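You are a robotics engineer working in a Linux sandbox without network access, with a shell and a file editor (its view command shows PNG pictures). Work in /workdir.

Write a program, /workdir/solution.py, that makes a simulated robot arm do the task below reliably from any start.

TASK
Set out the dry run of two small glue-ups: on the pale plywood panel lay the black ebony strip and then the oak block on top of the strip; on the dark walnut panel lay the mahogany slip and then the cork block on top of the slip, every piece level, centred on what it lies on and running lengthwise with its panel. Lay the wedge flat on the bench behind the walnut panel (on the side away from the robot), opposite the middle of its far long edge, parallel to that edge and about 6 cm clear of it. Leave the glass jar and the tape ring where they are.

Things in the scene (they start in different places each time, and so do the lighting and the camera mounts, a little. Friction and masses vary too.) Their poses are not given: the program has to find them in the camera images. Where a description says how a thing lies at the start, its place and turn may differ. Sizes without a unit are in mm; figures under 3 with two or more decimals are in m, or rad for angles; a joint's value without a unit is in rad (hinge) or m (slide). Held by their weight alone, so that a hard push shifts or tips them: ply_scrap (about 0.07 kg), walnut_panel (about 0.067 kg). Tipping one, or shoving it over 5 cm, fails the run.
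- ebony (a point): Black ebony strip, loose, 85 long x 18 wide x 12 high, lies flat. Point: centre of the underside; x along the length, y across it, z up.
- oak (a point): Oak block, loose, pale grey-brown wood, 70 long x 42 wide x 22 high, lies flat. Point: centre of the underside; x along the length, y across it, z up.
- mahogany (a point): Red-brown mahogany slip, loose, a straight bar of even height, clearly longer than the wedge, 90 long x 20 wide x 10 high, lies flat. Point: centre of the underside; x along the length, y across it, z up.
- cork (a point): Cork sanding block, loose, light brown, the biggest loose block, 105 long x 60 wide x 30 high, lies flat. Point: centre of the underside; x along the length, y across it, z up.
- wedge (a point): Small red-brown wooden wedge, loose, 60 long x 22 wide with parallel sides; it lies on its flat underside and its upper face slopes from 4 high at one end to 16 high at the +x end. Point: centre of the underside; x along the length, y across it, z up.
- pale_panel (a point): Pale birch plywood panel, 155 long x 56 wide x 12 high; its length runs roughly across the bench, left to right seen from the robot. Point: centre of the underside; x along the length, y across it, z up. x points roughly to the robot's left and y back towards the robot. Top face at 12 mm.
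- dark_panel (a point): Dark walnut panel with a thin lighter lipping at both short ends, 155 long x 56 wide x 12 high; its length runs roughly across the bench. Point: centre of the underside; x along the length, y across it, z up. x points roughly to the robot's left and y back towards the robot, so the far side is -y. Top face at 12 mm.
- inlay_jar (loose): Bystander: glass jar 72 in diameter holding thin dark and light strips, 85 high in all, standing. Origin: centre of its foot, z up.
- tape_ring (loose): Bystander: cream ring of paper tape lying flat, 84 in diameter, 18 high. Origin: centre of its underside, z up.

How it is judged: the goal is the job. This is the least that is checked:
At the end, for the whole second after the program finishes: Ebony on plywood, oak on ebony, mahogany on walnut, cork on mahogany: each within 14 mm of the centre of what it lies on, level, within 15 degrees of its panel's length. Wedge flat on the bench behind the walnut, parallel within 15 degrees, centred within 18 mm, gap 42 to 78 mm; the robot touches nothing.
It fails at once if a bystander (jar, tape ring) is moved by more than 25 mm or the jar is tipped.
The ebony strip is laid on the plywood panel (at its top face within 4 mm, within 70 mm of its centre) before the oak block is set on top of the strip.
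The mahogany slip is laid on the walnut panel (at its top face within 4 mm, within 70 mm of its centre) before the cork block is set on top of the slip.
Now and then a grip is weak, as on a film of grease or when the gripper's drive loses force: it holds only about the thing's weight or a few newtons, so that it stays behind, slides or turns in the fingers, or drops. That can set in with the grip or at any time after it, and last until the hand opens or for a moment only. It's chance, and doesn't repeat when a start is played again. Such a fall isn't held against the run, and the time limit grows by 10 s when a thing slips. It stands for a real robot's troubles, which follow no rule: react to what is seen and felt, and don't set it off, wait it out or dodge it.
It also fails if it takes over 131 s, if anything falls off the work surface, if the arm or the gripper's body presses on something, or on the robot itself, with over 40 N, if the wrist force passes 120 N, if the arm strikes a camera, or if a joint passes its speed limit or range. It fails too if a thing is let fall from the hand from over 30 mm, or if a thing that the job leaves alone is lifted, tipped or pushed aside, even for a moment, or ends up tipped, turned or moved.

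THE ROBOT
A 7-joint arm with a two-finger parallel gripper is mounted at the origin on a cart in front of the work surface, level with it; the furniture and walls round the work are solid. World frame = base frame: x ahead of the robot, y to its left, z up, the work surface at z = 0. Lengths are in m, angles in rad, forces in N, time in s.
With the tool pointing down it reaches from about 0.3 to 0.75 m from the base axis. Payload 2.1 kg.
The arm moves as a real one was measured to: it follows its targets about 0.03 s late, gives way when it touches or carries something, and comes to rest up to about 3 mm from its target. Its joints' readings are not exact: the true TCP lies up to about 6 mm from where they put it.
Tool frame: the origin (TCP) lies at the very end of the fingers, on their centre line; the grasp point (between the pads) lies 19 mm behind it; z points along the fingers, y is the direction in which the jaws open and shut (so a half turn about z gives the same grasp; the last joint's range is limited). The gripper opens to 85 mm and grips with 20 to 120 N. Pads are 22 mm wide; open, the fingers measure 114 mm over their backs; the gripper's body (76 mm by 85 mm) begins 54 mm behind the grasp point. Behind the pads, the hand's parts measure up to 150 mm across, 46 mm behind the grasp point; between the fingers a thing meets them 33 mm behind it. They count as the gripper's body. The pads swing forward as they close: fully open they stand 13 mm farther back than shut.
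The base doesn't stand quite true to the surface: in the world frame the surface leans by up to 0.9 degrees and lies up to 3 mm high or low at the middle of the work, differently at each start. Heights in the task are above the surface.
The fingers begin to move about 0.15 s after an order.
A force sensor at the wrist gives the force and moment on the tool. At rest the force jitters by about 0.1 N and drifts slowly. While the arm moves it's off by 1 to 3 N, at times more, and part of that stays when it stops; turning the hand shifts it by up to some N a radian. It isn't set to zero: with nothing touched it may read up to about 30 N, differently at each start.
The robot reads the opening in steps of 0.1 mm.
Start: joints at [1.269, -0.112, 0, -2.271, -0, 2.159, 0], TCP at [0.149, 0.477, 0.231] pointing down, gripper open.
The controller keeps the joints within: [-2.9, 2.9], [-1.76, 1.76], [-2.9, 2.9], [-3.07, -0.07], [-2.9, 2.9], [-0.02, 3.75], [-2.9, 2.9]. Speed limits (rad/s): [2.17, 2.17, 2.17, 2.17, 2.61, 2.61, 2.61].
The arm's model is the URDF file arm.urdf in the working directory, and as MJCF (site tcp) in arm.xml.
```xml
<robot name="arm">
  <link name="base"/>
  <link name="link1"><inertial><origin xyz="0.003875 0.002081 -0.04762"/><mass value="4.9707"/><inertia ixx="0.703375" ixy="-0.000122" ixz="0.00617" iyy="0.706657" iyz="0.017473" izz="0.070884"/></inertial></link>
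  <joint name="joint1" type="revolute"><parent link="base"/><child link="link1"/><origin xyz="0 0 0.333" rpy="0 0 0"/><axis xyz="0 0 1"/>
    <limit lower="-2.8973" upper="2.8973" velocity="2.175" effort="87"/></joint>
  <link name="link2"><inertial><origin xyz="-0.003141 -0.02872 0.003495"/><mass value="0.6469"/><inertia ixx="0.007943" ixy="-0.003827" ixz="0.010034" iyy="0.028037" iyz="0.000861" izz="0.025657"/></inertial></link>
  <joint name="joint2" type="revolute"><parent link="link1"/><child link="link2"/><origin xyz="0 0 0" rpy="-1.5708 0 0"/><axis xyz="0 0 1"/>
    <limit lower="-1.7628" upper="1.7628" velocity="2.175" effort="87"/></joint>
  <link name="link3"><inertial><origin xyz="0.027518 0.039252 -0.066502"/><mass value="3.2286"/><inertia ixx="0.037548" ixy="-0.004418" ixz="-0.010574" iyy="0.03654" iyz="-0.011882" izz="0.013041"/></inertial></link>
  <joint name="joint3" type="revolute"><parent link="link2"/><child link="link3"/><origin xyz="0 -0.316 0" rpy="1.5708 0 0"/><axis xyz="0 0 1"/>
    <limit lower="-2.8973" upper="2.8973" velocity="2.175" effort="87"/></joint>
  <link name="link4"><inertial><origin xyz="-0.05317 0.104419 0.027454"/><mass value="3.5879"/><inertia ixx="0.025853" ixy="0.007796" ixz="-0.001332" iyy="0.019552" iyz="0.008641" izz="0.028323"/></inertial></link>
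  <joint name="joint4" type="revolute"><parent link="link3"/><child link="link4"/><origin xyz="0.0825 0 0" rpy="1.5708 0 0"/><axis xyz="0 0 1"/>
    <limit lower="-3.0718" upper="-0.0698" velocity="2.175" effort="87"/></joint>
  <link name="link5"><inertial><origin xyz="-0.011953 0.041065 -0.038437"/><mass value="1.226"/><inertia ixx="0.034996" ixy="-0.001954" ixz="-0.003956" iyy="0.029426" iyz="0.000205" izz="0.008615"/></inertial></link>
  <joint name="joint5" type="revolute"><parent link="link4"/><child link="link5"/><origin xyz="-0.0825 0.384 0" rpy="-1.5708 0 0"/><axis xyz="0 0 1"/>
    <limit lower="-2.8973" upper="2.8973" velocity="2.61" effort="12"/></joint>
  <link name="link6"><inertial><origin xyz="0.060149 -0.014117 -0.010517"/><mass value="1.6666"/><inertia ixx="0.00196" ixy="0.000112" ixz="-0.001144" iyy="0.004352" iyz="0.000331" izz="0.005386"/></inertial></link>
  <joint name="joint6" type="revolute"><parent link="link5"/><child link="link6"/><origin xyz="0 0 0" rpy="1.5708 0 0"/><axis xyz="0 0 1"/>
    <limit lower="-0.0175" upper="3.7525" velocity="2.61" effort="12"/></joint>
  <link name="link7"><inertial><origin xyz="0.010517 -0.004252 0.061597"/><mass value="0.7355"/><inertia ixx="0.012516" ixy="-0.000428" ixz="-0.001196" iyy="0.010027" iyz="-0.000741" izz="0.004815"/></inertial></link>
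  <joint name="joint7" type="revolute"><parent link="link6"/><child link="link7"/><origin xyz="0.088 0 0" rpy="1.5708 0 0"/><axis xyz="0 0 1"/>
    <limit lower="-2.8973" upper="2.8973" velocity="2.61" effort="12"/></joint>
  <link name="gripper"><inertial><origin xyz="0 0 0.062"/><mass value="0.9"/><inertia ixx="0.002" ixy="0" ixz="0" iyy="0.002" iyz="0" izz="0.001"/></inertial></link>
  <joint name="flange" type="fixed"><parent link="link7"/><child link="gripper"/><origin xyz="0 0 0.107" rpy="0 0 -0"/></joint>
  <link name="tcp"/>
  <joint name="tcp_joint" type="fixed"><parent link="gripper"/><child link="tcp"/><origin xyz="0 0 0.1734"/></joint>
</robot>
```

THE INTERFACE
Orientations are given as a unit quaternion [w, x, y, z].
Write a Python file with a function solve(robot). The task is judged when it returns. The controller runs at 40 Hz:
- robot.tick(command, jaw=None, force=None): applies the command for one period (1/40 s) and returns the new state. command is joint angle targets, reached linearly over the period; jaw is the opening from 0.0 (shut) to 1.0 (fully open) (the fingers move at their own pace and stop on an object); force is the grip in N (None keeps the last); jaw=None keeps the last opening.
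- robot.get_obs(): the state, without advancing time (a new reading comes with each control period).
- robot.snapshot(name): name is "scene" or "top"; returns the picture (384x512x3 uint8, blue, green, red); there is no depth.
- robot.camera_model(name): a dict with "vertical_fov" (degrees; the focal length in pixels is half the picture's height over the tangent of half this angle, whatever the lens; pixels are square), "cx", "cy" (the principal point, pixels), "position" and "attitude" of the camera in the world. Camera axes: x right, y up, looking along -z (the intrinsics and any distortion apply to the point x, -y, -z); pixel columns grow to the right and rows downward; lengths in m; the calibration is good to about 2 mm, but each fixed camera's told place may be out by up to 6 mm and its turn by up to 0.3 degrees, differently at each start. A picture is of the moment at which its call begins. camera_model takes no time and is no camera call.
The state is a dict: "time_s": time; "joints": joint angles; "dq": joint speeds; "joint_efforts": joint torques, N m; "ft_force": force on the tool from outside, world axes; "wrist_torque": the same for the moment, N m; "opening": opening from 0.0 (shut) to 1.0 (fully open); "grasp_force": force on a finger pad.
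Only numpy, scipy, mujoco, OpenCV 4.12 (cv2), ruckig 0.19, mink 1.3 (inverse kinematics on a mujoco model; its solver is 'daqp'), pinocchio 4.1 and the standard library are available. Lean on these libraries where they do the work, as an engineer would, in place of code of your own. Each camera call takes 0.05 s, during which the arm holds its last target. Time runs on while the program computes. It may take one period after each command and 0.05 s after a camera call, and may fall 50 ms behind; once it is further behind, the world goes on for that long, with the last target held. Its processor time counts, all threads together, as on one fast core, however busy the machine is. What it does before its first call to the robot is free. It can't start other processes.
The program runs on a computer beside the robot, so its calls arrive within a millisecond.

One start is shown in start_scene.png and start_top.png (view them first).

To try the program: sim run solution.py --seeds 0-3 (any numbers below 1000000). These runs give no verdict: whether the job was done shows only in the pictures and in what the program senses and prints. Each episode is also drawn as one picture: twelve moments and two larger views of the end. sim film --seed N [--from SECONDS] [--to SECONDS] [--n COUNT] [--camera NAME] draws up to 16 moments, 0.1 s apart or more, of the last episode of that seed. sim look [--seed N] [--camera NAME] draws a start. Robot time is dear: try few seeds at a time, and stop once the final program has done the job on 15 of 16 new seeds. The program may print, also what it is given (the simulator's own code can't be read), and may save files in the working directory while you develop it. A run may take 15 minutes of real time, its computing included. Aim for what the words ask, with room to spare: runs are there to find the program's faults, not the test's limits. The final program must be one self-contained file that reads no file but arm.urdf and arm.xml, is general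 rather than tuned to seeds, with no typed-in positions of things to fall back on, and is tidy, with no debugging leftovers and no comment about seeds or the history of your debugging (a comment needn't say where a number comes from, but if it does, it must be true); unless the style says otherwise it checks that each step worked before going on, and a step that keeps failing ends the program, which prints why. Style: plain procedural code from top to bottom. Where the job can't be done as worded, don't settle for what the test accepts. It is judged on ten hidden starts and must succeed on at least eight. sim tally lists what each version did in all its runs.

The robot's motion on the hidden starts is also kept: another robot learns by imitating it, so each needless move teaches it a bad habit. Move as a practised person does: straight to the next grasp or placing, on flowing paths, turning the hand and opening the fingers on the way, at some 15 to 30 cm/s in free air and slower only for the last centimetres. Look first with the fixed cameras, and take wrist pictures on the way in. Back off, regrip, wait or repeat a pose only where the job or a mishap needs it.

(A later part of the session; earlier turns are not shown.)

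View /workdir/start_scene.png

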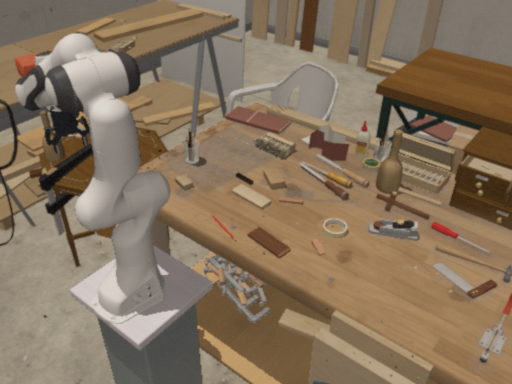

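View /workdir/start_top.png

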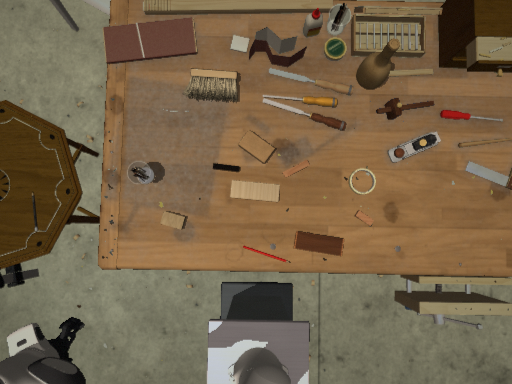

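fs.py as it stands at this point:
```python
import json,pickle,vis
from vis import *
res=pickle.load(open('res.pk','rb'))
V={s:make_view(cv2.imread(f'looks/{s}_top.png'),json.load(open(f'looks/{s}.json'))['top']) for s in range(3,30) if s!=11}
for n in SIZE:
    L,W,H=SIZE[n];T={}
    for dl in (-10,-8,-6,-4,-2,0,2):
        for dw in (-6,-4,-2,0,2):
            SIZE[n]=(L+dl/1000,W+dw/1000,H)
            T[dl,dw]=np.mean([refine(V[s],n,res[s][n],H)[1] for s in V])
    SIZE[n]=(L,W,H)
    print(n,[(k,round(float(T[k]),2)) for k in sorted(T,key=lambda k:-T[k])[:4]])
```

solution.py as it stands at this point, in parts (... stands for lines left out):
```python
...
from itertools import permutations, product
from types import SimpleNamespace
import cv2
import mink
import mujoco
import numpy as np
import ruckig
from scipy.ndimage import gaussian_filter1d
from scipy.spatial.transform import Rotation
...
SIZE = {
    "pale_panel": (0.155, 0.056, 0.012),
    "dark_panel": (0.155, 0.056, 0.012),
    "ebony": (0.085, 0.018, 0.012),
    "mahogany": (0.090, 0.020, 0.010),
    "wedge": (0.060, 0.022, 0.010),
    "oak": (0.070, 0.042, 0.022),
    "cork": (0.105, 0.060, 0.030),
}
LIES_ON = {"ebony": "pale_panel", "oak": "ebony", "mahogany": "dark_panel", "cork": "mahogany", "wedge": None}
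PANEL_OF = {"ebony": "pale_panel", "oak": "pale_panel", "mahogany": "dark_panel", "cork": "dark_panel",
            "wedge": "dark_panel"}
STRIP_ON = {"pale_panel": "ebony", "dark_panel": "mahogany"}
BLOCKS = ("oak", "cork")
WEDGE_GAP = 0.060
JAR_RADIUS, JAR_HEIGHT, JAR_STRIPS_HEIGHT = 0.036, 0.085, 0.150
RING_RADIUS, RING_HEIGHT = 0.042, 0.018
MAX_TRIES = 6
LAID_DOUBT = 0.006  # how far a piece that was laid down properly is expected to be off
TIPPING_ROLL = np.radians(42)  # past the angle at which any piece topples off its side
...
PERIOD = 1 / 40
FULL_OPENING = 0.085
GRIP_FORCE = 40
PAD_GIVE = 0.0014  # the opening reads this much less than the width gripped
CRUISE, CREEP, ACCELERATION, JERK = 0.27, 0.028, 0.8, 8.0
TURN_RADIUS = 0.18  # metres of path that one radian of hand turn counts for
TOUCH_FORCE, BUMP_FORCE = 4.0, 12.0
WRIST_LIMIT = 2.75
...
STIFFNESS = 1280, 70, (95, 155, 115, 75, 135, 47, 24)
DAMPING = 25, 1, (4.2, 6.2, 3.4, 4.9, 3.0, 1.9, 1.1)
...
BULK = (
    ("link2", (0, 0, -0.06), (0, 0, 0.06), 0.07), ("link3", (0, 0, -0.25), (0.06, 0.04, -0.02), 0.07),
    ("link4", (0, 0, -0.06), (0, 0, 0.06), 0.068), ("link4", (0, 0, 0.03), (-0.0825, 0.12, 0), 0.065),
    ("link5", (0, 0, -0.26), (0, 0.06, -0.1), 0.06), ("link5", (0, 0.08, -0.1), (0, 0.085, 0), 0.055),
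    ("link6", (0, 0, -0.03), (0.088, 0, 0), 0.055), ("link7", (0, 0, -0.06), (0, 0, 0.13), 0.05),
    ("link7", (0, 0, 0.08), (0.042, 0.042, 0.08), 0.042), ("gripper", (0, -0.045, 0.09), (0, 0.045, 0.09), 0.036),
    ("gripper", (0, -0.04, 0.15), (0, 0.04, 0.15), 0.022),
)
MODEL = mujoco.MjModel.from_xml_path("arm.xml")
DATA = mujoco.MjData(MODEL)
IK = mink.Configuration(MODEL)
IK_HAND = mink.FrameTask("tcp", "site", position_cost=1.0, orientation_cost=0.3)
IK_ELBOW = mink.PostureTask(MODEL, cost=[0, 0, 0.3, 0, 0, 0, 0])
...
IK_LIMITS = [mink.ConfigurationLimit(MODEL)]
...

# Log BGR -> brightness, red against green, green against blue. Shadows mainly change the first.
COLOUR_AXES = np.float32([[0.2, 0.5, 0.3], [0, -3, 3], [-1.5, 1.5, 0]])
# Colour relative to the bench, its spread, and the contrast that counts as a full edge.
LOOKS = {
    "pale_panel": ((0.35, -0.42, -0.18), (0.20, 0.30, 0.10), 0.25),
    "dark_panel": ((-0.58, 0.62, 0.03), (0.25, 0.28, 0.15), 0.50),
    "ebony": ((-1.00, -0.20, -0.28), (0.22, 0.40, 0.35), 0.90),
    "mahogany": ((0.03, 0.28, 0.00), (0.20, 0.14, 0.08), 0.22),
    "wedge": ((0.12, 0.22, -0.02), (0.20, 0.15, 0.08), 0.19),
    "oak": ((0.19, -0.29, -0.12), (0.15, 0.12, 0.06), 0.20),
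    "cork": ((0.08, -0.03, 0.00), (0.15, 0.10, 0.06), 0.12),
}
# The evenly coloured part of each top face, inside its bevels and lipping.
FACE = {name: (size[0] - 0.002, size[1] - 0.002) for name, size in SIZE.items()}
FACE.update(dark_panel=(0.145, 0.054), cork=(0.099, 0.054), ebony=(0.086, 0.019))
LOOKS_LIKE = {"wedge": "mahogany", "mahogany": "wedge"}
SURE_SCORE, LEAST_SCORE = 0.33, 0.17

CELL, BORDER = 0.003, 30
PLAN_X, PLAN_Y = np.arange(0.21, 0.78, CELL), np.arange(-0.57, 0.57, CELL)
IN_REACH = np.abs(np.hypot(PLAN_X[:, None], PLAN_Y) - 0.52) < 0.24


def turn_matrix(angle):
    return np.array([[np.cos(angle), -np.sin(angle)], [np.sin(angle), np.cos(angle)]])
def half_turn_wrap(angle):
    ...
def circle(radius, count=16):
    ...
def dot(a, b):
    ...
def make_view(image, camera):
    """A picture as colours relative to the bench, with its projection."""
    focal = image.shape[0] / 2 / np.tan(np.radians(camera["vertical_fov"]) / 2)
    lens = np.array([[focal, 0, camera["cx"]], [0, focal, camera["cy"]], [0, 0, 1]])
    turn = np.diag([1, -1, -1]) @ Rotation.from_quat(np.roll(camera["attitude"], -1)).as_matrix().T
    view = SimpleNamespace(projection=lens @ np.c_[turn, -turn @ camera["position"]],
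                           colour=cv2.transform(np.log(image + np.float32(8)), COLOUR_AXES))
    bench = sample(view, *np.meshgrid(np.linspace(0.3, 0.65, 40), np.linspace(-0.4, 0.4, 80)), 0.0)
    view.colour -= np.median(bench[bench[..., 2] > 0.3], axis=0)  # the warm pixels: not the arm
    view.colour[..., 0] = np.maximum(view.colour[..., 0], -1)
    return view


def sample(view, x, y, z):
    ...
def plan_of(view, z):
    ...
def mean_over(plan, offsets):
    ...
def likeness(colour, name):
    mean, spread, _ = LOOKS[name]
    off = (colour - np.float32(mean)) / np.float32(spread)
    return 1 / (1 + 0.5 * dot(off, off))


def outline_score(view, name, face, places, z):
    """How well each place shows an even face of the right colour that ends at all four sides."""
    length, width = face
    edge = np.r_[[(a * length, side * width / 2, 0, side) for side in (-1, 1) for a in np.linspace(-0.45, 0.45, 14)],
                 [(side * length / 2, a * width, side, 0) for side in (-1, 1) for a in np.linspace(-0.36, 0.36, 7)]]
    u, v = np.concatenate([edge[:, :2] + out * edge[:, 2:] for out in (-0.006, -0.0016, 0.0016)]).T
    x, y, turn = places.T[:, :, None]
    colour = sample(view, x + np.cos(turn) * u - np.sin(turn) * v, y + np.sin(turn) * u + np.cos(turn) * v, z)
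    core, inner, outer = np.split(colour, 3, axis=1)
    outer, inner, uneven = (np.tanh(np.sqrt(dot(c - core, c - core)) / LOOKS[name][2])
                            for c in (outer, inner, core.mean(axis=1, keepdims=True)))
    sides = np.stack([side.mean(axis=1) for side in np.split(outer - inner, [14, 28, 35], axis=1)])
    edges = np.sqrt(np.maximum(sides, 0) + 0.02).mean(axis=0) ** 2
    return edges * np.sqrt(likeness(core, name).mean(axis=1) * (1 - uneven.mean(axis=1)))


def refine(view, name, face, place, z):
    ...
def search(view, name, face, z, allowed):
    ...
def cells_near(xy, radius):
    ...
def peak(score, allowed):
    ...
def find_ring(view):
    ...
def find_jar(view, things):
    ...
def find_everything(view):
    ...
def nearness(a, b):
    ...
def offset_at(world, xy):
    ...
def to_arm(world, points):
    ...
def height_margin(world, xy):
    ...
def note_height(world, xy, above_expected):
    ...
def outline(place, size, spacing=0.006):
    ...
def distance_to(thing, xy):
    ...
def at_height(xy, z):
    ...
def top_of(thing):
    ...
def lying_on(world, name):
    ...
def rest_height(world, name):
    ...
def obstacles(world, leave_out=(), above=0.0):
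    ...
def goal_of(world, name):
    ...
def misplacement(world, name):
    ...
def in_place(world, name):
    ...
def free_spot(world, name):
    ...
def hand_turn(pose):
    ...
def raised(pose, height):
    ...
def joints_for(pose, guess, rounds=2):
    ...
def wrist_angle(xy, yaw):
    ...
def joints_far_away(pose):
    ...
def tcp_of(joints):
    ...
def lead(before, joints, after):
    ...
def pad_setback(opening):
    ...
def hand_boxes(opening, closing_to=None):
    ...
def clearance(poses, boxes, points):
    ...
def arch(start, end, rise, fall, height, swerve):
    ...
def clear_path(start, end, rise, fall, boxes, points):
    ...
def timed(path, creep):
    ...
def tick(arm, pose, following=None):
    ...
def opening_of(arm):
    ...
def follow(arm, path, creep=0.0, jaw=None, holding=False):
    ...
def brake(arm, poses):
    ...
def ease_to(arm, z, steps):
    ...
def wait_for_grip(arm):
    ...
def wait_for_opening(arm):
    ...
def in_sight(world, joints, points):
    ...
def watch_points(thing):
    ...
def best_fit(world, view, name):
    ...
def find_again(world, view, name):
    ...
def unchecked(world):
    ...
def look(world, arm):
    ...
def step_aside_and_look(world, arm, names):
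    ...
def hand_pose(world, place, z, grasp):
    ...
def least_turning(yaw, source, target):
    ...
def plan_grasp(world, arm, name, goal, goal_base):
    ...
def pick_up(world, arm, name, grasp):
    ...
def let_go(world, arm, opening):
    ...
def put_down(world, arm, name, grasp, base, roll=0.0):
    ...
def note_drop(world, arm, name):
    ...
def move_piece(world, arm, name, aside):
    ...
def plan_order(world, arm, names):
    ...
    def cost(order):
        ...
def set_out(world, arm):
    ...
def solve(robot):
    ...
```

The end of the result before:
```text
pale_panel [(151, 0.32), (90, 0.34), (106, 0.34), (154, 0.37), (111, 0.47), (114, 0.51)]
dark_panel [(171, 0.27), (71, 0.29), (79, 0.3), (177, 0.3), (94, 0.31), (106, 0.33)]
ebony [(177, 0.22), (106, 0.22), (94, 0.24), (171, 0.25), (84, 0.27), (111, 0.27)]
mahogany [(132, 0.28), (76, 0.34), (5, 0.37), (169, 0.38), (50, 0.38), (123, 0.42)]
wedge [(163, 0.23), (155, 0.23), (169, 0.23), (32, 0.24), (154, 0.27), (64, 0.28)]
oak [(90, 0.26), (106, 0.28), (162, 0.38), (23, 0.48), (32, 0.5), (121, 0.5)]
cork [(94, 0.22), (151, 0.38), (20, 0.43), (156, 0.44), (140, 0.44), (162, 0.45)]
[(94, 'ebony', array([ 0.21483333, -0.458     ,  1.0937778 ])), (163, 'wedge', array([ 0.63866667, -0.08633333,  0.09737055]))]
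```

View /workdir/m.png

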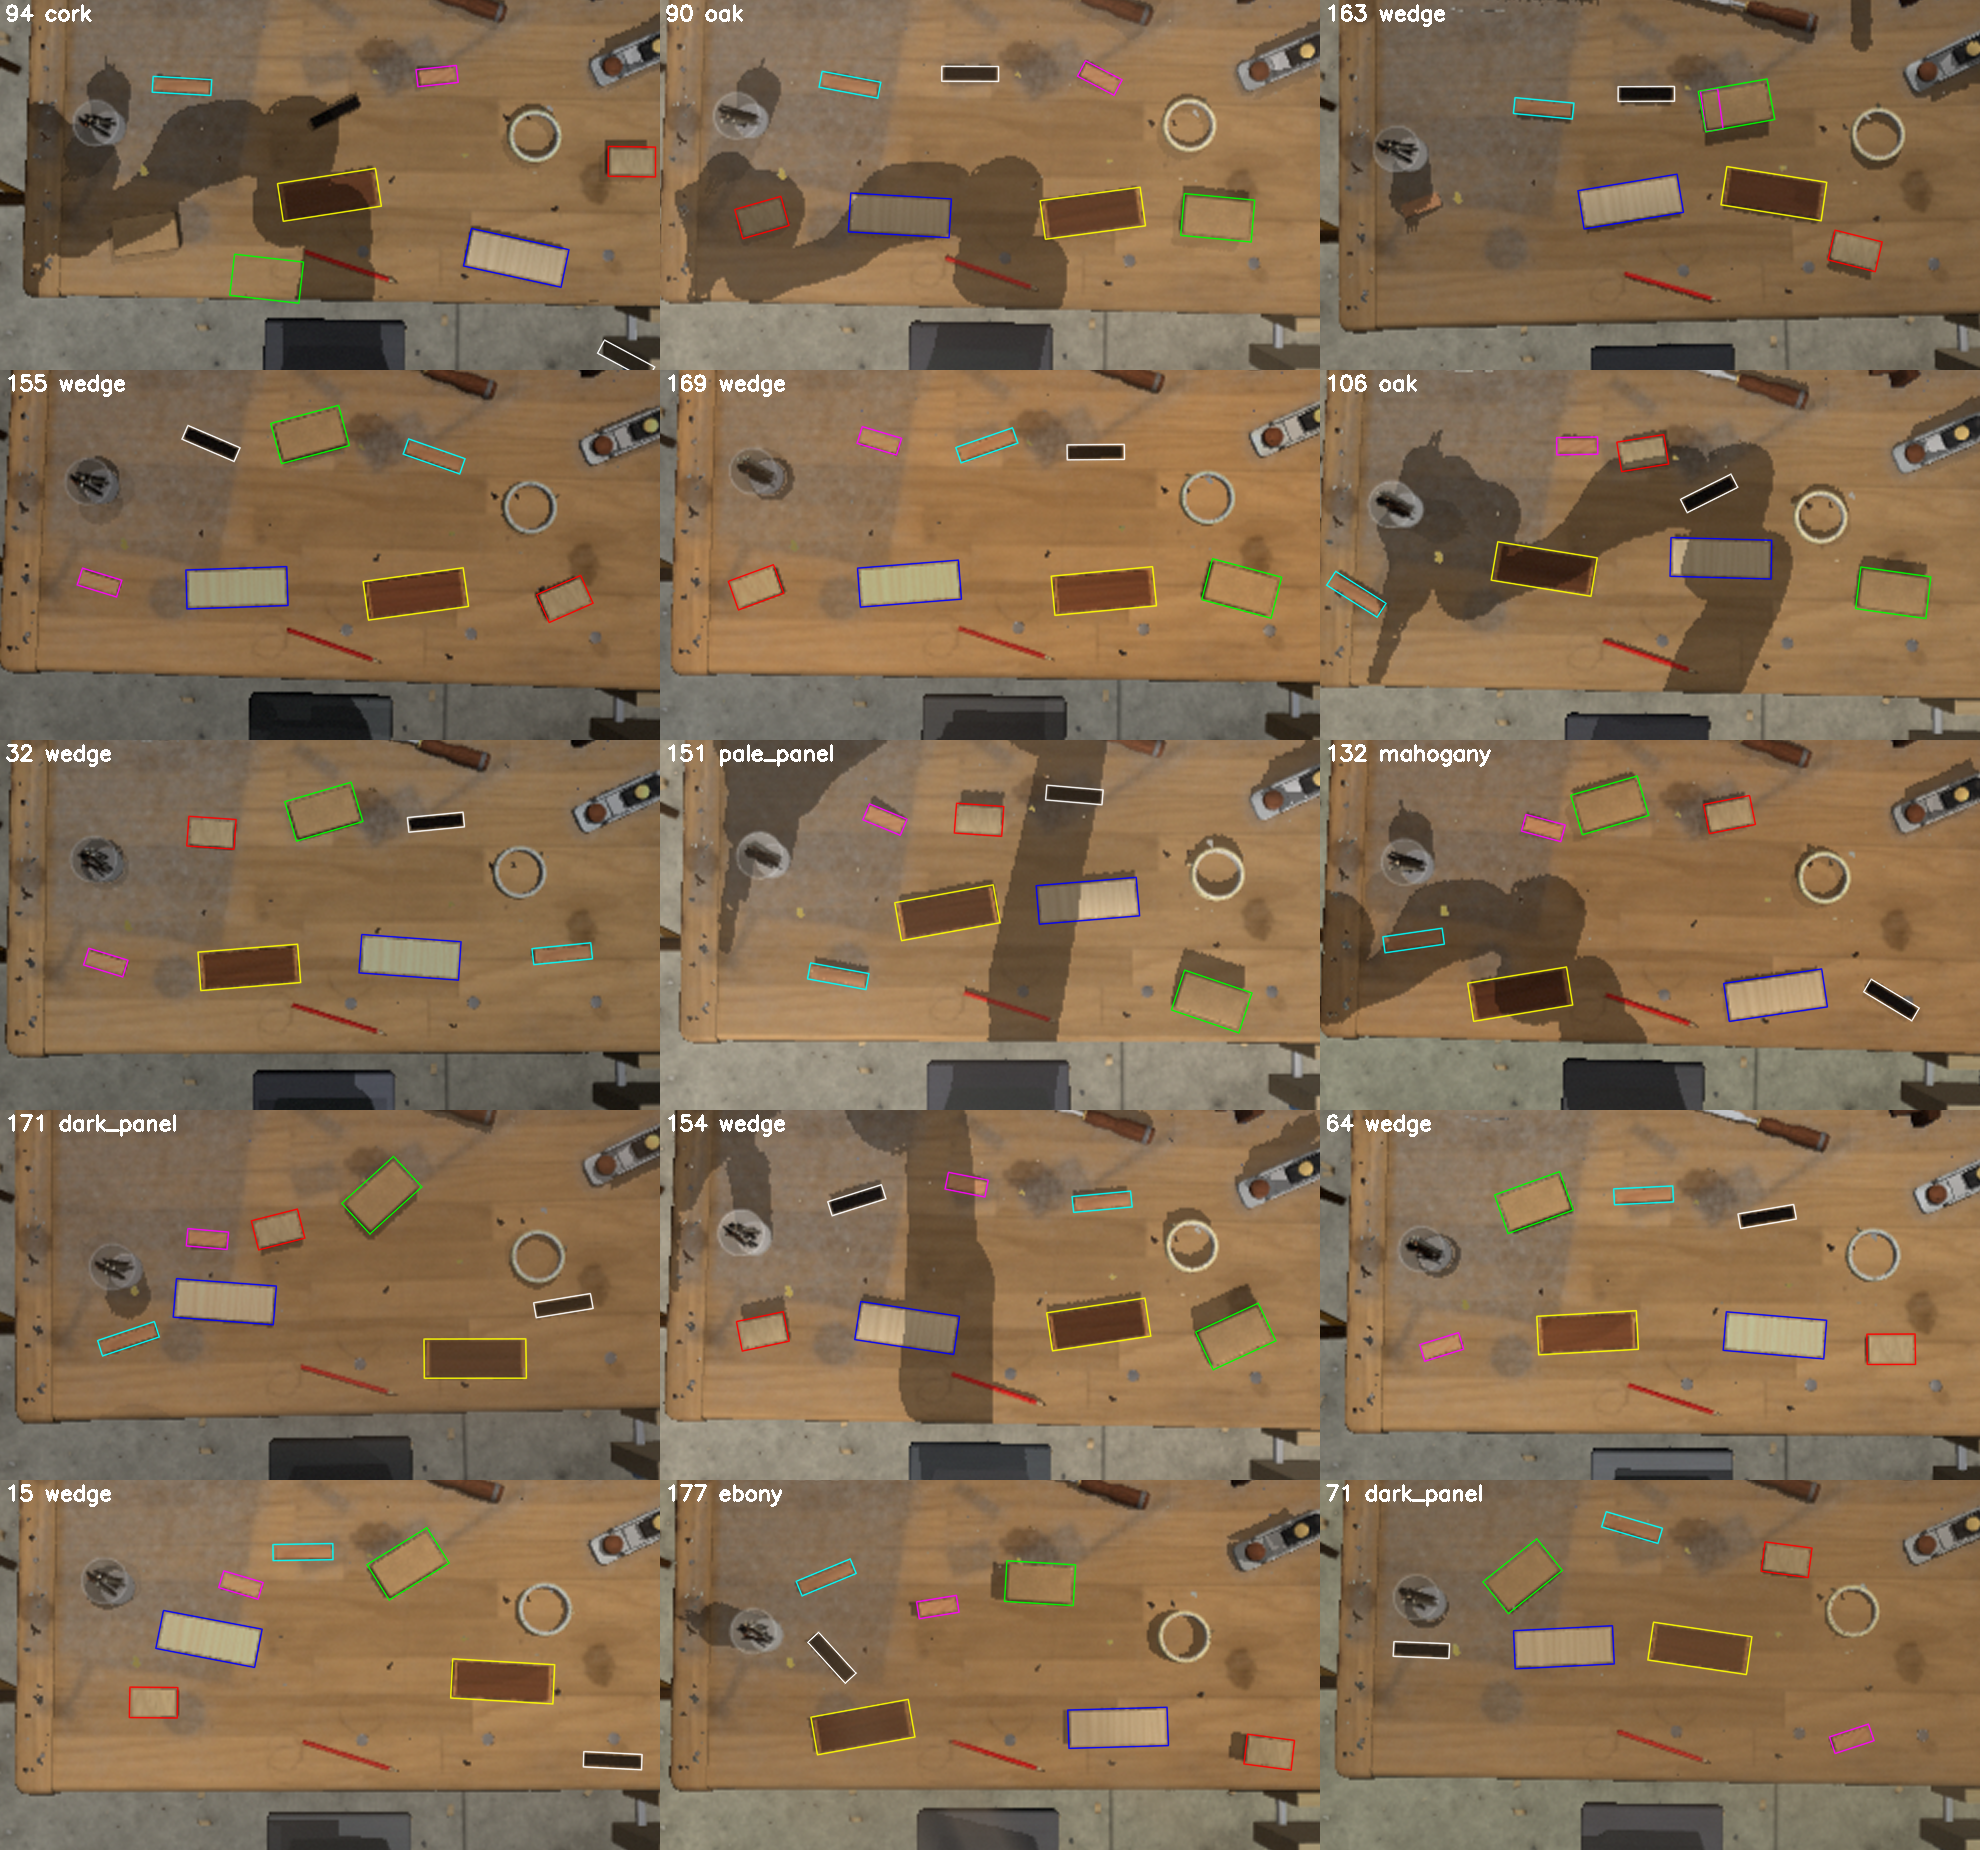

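```bash
cd /workdir; python3 - <<'E'
s=open('solution.py').read()
s=s.replace('''    off = (colour - np.float32(mean)) / np.float32(spread)
''','''    off = (colour - np.float32(mean)) / np.float32(spread)
    off[..., 0] = np.maximum(off[..., 0], SHADE * off[..., 0])  # darker may be only a shadow
''')
s=s.replace('''    outer, inner, uneven = (np.tanh(np.sqrt(dot(c - core, c - core)) / LOOKS[name][2])
                            for c in (outer, inner, core.mean(axis=1, keepdims=True)))
''','''    patchiness = (core - core.mean(axis=1, keepdims=True)) * np.float32([SHADE2, 1, 1])
    outer, inner, uneven = (np.tanh(np.sqrt(dot(change, change)) / LOOKS[name][2])
                            for change in (outer - core, inner - core, patchiness))
''')
s=s.replace("np.maximum(view.colour[..., 0], -1)","np.maximum(view.colour[..., 0], DARKEST)")
s=s.replace("CELL, BORDER =","SHADE, SHADE2, DARKEST = 0.25, 0.2, -1.5\nCELL, BORDER =")
s=s.replace('''def peak(''','''def bench_cells(view):
    """The cells within reach whose surroundings are mostly wood."""
    wood = cv2.blur(np.float32(plan_of(view, 0.0)[..., 2] > -0.33), (41, 41))
    return IN_REACH & (wood[BORDER:-BORDER, BORDER:-BORDER] > 0.5)


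def peak(''')
open('solution.py','w').write(s)
E
cat > margin.py <<'E'
import pickle,json,sys,solution as S,numpy as np,cv2
from multiprocessing import Pool
cv2.setNumThreads(1)
R=pickle.load(open('res2.pk','rb'))
def px(s,u,v,z,turn):
    P=S.make_view(cv2.imread(f'looks/{s}_top.png'),json.load(open(f'looks/{s}.json'))['top']).projection
    h=np.linalg.solve(np.c_[P[:,:2],P[:,2]*z+P[:,3]],[(u+185)/2,(v+220)/2,1]);return np.r_[h[:2]/h[2],np.radians(turn)]
R[94]['cork']=px(94,145,234,.03,100);R[94]['ebony']=px(94,335,111,.012,117);R[163]['wedge']=px(163,102,206,.01,112)
def one(a):
    s,cfg=a;exec(cfg,S.__dict__)
    v=S.make_view(cv2.imread(f'looks/{s}_top.png'),json.load(open(f'looks/{s}.json'))['top']);B=S.bench_cells(v);out=[];al=B.copy()
    G=np.stack(np.meshgrid(S.PLAN_X,S.PLAN_Y,indexing='ij'),-1)
    for n in ('pale_panel','dark_panel','oak','cork','ebony','mahogany','wedge'):
        p,t=S.search(v,n,S.FACE[n],S.SIZE[n][2],al&S.cells_near(R[s][n],.012))
        f=S.search(v,n,S.FACE[n],S.SIZE[n][2],al&~S.cells_near(R[s][n],.028))[1]
        al&=S.distance_to(S.SimpleNamespace(place=p,size=S.SIZE[n]),G)>.01
        out.append((t,f,np.linalg.norm(p[:2]-R[s][n][:2])))
    return out
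seeds=list(range(1,181,5))+[94,90,163,155,169,106,32,151,132,171,154,64,15,177,71,79,84,162,20,23,25,156,140]
with Pool(4) as P:
  for cfg in sys.argv[1:]:
    O=np.array(P.map(one,[(s,cfg) for s in seeds]));print(cfg)
    for i,n in enumerate(('pale','dark','oak','cork','ebony','mahog','wedge')):
        r=O[:,i,0]/O[:,i,1];k=np.argsort(r)[:3]
        print(f'  {n:6} true min {O[:,i,0].min():.2f} med {np.median(O[:,i,0]):.2f} false max {O[:,i,1].max():.2f} med {np.median(O[:,i,1]):.2f} shift {O[:,i,2].max()*1000:.1f}',[(seeds[j],round(float(r[j]),2)) for j in k])
E
OMP_NUM_THREADS=1 OPENBLAS_NUM_THREADS=1 python3 margin.py "SHADE,SHADE2,DARKEST=1,1,-1" "SHADE,SHADE2,DARKEST=.25,.2,-1.5" "SHADE,SHADE2,DARKEST=.12,.08,-1.5" "SHADE,SHADE2,DARKEST=.25,.2,-1.25"
```

```text
SHADE,SHADE2,DARKEST=1,1,-1
  pale   true min 0.32 med 0.61 false max 0.20 med 0.16 shift 0.0 [(111, 2.55), (151, 2.72), (151, 2.72)]
  dark   true min 0.27 med 0.47 false max 0.21 med 0.14 shift 0.0 [(156, 2.28), (156, 2.28), (23, 2.31)]
  oak    true min 0.26 med 0.56 false max 0.23 med 0.14 shift 0.0 [(162, 1.69), (90, 2.04), (106, 2.18)]
  cork   true min 0.10 med 0.57 false max 0.29 med 0.23 shift 3.4 [(94, 0.46), (151, 1.44), (151, 1.44)]
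  ebony  true min 0.22 med 0.36 false max 0.30 med 0.19 shift 2.2 [(171, 1.24), (171, 1.24), (94, 1.26)]
  mahog  true min 0.28 med 0.48 false max 0.21 med 0.16 shift 0.0 [(132, 1.7), (76, 2.16), (106, 2.19)]
  wedge  true min 0.15 med 0.47 false max 0.25 med 0.21 shift 3.3 [(163, 0.78), (169, 1.08), (32, 1.09)]
SHADE,SHADE2,DARKEST=.25,.2,-1.5
  pale   true min 0.54 med 0.63 false max 0.25 med 0.19 shift 0.3 [(36, 2.37), (15, 2.54), (126, 2.59)]
  dark   true min 0.27 med 0.47 false max 0.22 med 0.15 shift 0.5 [(156, 2.18), (156, 2.18), (23, 2.26)]
  oak    true min 0.49 med 0.59 false max 0.25 med 0.18 shift 0.3 [(162, 2.02), (141, 2.28), (79, 2.3)]
  cork   true min 0.34 med 0.60 false max 0.36 med 0.25 shift 3.3 [(151, 1.44), (151, 1.44), (94, 1.48)]
  ebony  true min 0.22 med 0.35 false max 0.33 med 0.20 shift 2.5 [(171, 1.17), (171, 1.17), (169, 1.25)]
  mahog  true min 0.38 med 0.50 false max 0.25 med 0.18 shift 0.5 [(86, 1.88), (151, 2.07), (151, 2.07)]
  wedge  true min 0.23 med 0.48 false max 0.28 med 0.23 shift 3.7 [(32, 0.96), (169, 1.02), (155, 1.05)]
SHADE,SHADE2,DARKEST=.12,.08,-1.5
  pale   true min 0.54 med 0.63 false max 0.25 med 0.20 shift 0.3 [(151, 2.51), (151, 2.51), (15, 2.51)]
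  dark   true min 0.27 med 0.47 false max 0.23 med 0.15 shift 0.5 [(156, 2.18), (156, 2.18), (23, 2.26)]
  oak    true min 0.51 med 0.60 false max 0.26 med 0.19 shift 0.3 [(162, 2.08), (141, 2.21), (81, 2.21)]
  cork   true min 0.41 med 0.61 false max 0.37 med 0.25 shift 3.3 [(151, 1.44), (151, 1.44), (84, 1.62)]
  ebony  true min 0.22 med 0.37 false max 0.33 med 0.20 shift 2.5 [(171, 1.15), (171, 1.15), (169, 1.25)]
  mahog  true min 0.38 med 0.50 false max 0.29 med 0.18 shift 0.5 [(86, 1.67), (151, 1.9), (151, 1.9)]
  wedge  true min 0.23 med 0.48 false max 0.29 med 0.22 shift 3.5 [(32, 0.95), (169, 1.02), (155, 1.04)]
SHADE,SHADE2,DARKEST=.25,.2,-1.25
  pale   true min 0.54 med 0.63 false max 0.25 med 0.19 shift 0.3 [(36, 2.37), (15, 2.54), (126, 2.59)]
  dark   true min 0.27 med 0.47 false max 0.22 med 0.15 shift 0.5 [(156, 2.18), (156, 2.18), (23, 2.26)]
  oak    true min 0.49 med 0.59 false max 0.25 med 0.18 shift 0.3 [(162, 2.02), (141, 2.28), (79, 2.3)]
  cork   true min 0.34 med 0.60 false max 0.36 med 0.25 shift 3.3 [(151, 1.44), (151, 1.44), (94, 1.48)]
  ebony  true min 0.22 med 0.39 false max 0.31 med 0.20 shift 2.5 [(171, 1.16), (171, 1.16), (169, 1.3)]
  mahog  true min 0.38 med 0.50 false max 0.25 med 0.18 shift 0.5 [(86, 1.88), (151, 2.07), (151, 2.07)]
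  wedge  true min 0.23 med 0.48 false max 0.28 med 0.23 shift 3.7 [(32, 0.96), (169, 1.02), (155, 1.05)]
```

```bash
cd /workdir; sed -i 's/SHADE, SHADE2, DARKEST = .*/SHADE, SHADE2, DARKEST = 0.25, 0.1, -1.25/' solution.py; cat > fp.py <<'E'
import pickle,json,solution as S,numpy as np,cv2
R=pickle.load(open('res2.pk','rb'));rows=[]
G=np.stack(np.meshgrid(S.PLAN_X,S.PLAN_Y,indexing='ij'),-1)
for n,seeds in (('wedge',(32,169,155,64,15,24,8,5,11,21)),('ebony',(171,169,177,106,84,111,79,25,35,34)),('cork',(151,84,20,45,48,156,140,162,23,90))):
  for kind in (0,1):
    row=[]
    for s in seeds:
        img=cv2.imread(f'looks/{s}_top.png');v=S.make_view(img,json.load(open(f'looks/{s}.json'))['top']);al=S.bench_cells(v)
        for o in S.SIZE:
            if o!=n: al&=S.distance_to(S.SimpleNamespace(place=R[s][o],size=S.SIZE[o]),G)>.01
        p,t=S.search(v,n,S.FACE[n],S.SIZE[n][2],al&(S.cells_near(R[s][n],.028)^bool(kind)))
        c=S.sample(v,*S.outline(p,np.array(S.FACE[n])*.5).T[:,None],S.SIZE[n][2])[0].mean(0)
        big=cv2.resize(img,None,fx=4,fy=4,interpolation=cv2.INTER_CUBIC)
        q=p[:2]+(np.array([[1,1],[1,-1],[-1,-1],[-1,1]])*S.SIZE[n][:2]/2)@S.turn_matrix(p[2]).T
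        q=np.c_[q,np.full(4,S.SIZE[n][2]),np.ones(4)]@v.projection.T;q=(q[:,:2]/q[:,2:]+.5)*4-.5
        for k in q: cv2.circle(big,tuple(int(a) for a in k),2,(0,255,0),-1)
        x,y=q.mean(0).astype(int);im=big[y-80:y+80,x-95:x+95].copy()
        cv2.putText(im,f'{s} {t:.2f}',(3,14),0,.5,(255,255,255),1);cv2.putText(im,' '.join(f'{a:.2f}' for a in c),(3,154),0,.5,(255,255,255),1);row.append(im)
    rows.append(np.hstack(row))
cv2.imwrite('m.png',np.vstack(rows))
E
python3 fp.py
```

View /workdir/m.png

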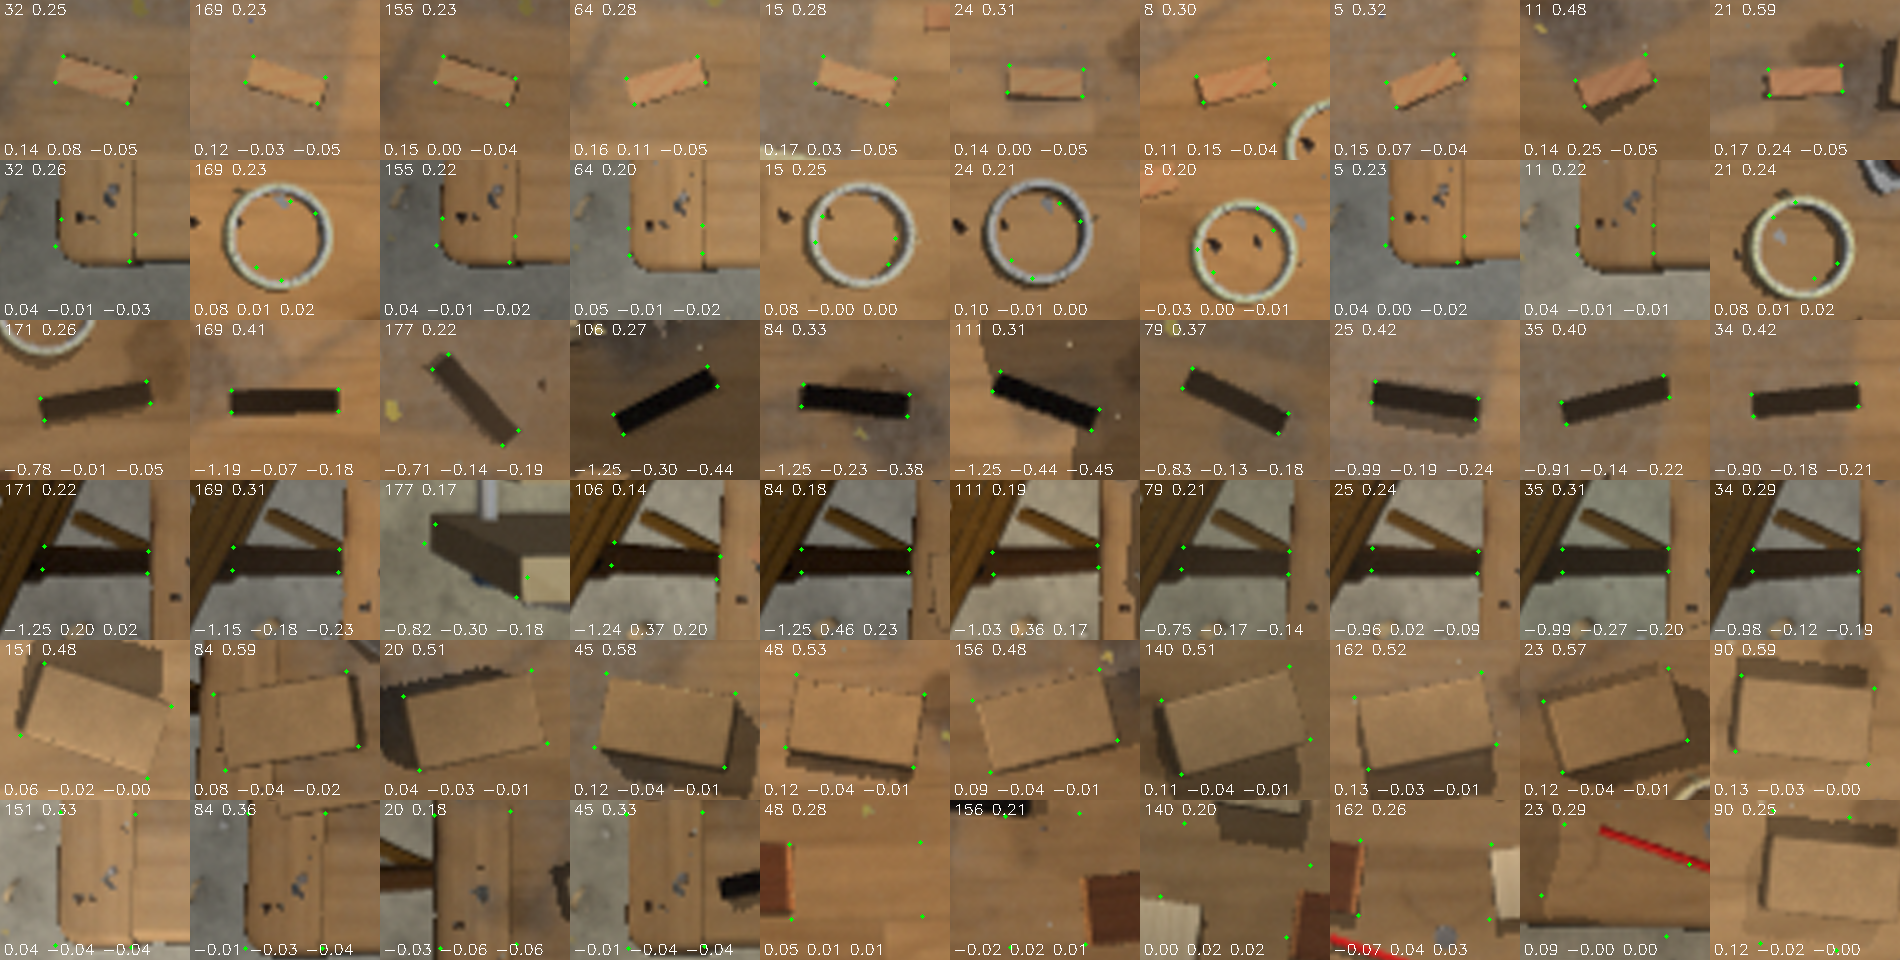

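```bash
cd /workdir; python3 - <<'E'
s=open('solution.py').read()
a=s.index("def bench_cells");b=s.index("def peak(")
s=s[:a]+'''def bench_cells(view):
    """The cells within reach that lie well inside the bench: the hull of the largest stretch of wood."""
    wood = cv2.medianBlur(np.uint8(plan_of(view, 0.0)[..., 2] > -0.33), 15)
    wood = cv2.morphologyEx(wood, cv2.MORPH_OPEN, np.ones((21, 21)))
    largest = max(cv2.findContours(wood, cv2.RETR_EXTERNAL, cv2.CHAIN_APPROX_SIMPLE)[0], key=cv2.contourArea)
    bench = cv2.erode(cv2.fillConvexPoly(np.zeros_like(wood), cv2.convexHull(largest), 1), np.ones((7, 7)))
    return IN_REACH & (bench[BORDER:-BORDER, BORDER:-BORDER] > 0)


'''+s[b:]
s=s.replace("np.sqrt(np.maximum(sides, 0) + 0.02).mean(axis=0) ** 2","((np.maximum(sides, 0) + 0.02) ** PW).mean(axis=0) ** (1 / PW)")
s=s.replace("CELL, BORDER =","PW = 0.5\nCELL, BORDER =")
s=s.replace('"wedge": ((0.12, 0.22, -0.02), (0.20, 0.15, 0.08), 0.19)','"wedge": ((0.14, 0.17, -0.04), (0.15, 0.17, 0.07), 0.15)')
s=s.replace('((-1.00, -0.20, -0.28), (0.22, 0.40, 0.35), 0.90)','((-0.90, -0.20, -0.25), (0.22, 0.35, 0.30), 0.65)')
open('solution.py','w').write(s)
m=open('margin.py').read().replace("al=B.copy()","al=B&~S.cells_near(R[s]['ring'],.045)");open('margin.py','w').write(m)
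E
OMP_NUM_THREADS=1 OPENBLAS_NUM_THREADS=1 python3 margin.py "PW=.5" "PW=.1" "PW=-.5"
```

```text
PW=.5
  pale   true min 0.54 med 0.63 false max 0.25 med 0.19 shift 0.3 [(36, 2.35), (15, 2.53), (96, 2.53)]
  dark   true min 0.27 med 0.47 false max 0.23 med 0.15 shift 0.5 [(156, 2.18), (156, 2.18), (23, 2.26)]
  oak    true min 0.49 med 0.60 false max 0.26 med 0.18 shift 0.3 [(162, 2.05), (141, 2.23), (79, 2.29)]
  cork   true min 0.39 med 0.61 false max 0.36 med 0.26 shift 3.3 [(151, 1.44), (151, 1.44), (84, 1.62)]
  ebony  true min 0.25 med 0.36 false max 0.33 med 0.16 shift 2.5 [(1, 1.2), (132, 1.3), (90, 1.35)]
  mahog  true min 0.38 med 0.50 false max 0.26 med 0.18 shift 0.5 [(86, 1.88), (151, 2.07), (151, 2.07)]
  wedge  true min 0.26 med 0.47 false max 0.31 med 0.25 shift 3.7 [(32, 0.99), (155, 1.06), (169, 1.2)]
PW=.1
  pale   true min 0.54 med 0.63 false max 0.23 med 0.17 shift 0.5 [(36, 2.57), (15, 2.74), (23, 2.85)]
  dark   true min 0.27 med 0.47 false max 0.19 med 0.12 shift 0.5 [(156, 2.53), (156, 2.53), (23, 2.66)]
  oak    true min 0.49 med 0.59 false max 0.24 med 0.17 shift 0.5 [(79, 2.47), (162, 2.54), (86, 2.58)]
  cork   true min 0.39 med 0.61 false max 0.36 med 0.23 shift 3.3 [(151, 1.6), (151, 1.6), (84, 1.63)]
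  ebony  true min 0.24 med 0.36 false max 0.28 med 0.16 shift 2.5 [(1, 1.33), (132, 1.46), (111, 1.55)]
  mahog  true min 0.38 med 0.50 false max 0.25 med 0.17 shift 0.5 [(86, 1.89), (151, 2.17), (151, 2.17)]
  wedge  true min 0.26 med 0.47 false max 0.30 med 0.24 shift 4.0 [(32, 1.01), (155, 1.07), (66, 1.22)]
PW=-.5
  pale   true min 0.54 med 0.63 false max 0.20 med 0.15 shift 0.5 [(36, 2.96), (23, 3.01), (15, 3.09)]
  dark   true min 0.27 med 0.47 false max 0.15 med 0.09 shift 0.5 [(84, 3.16), (156, 3.19), (156, 3.19)]
  oak    true min 0.47 med 0.59 false max 0.20 med 0.15 shift 0.5 [(23, 2.75), (90, 2.76), (79, 2.78)]
  cork   true min 0.38 med 0.60 false max 0.36 med 0.22 shift 3.3 [(84, 1.63), (151, 1.91), (151, 1.91)]
  ebony  true min 0.24 med 0.35 false max 0.25 med 0.14 shift 2.5 [(1, 1.63), (177, 1.64), (132, 1.68)]
  mahog  true min 0.38 med 0.49 false max 0.21 med 0.15 shift 1.1 [(86, 2.2), (151, 2.23), (151, 2.23)]
  wedge  true min 0.26 med 0.47 false max 0.30 med 0.23 shift 4.0 [(32, 1.03), (155, 1.09), (66, 1.2)]
```

```bash
cd /workdir; sed -i 's/^PW = 0.5/PW = -1/' solution.py; sed -i "s/al=S.bench_cells(v)/al=S.bench_cells(v)\&~S.cells_near(R[s]['ring'],.045)/; s/(32,169,155,64,15,24,8,5,11,21)/(32,169,155,66,15,24,8,5,11,21)/; s/(171,169,177,106,84,111,79,25,35,34)/(171,1,177,106,84,111,132,90,35,34)/" fp.py; python3 fp.py
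python3 - <<'E'
import pickle,json,solution as S,numpy as np,cv2
R=pickle.load(open('res2.pk','rb'));D=[]
S.IN_REACH[:]=True
for s in R:
    v=S.make_view(cv2.imread(f'looks/{s}_top.png'),json.load(open(f'looks/{s}.json'))['top'])
    d=cv2.distanceTransform(np.uint8(S.bench_cells(v)),cv2.DIST_L2,5)*3+9
    for n in S.SIZE: D.append((round(float(d[int((R[s][n][0]-.21)/.003),int((R[s][n][1]+.57)/.003)])),s,n))
print(sorted(D)[:14])
E
```

View /workdir/m.png

```text
<stdin>:6: RuntimeWarning: overflow encountered in multiply
Traceback (most recent call last):
  File "<stdin>", line 7, in <module>
OverflowError: cannot convert float infinity to integer
```

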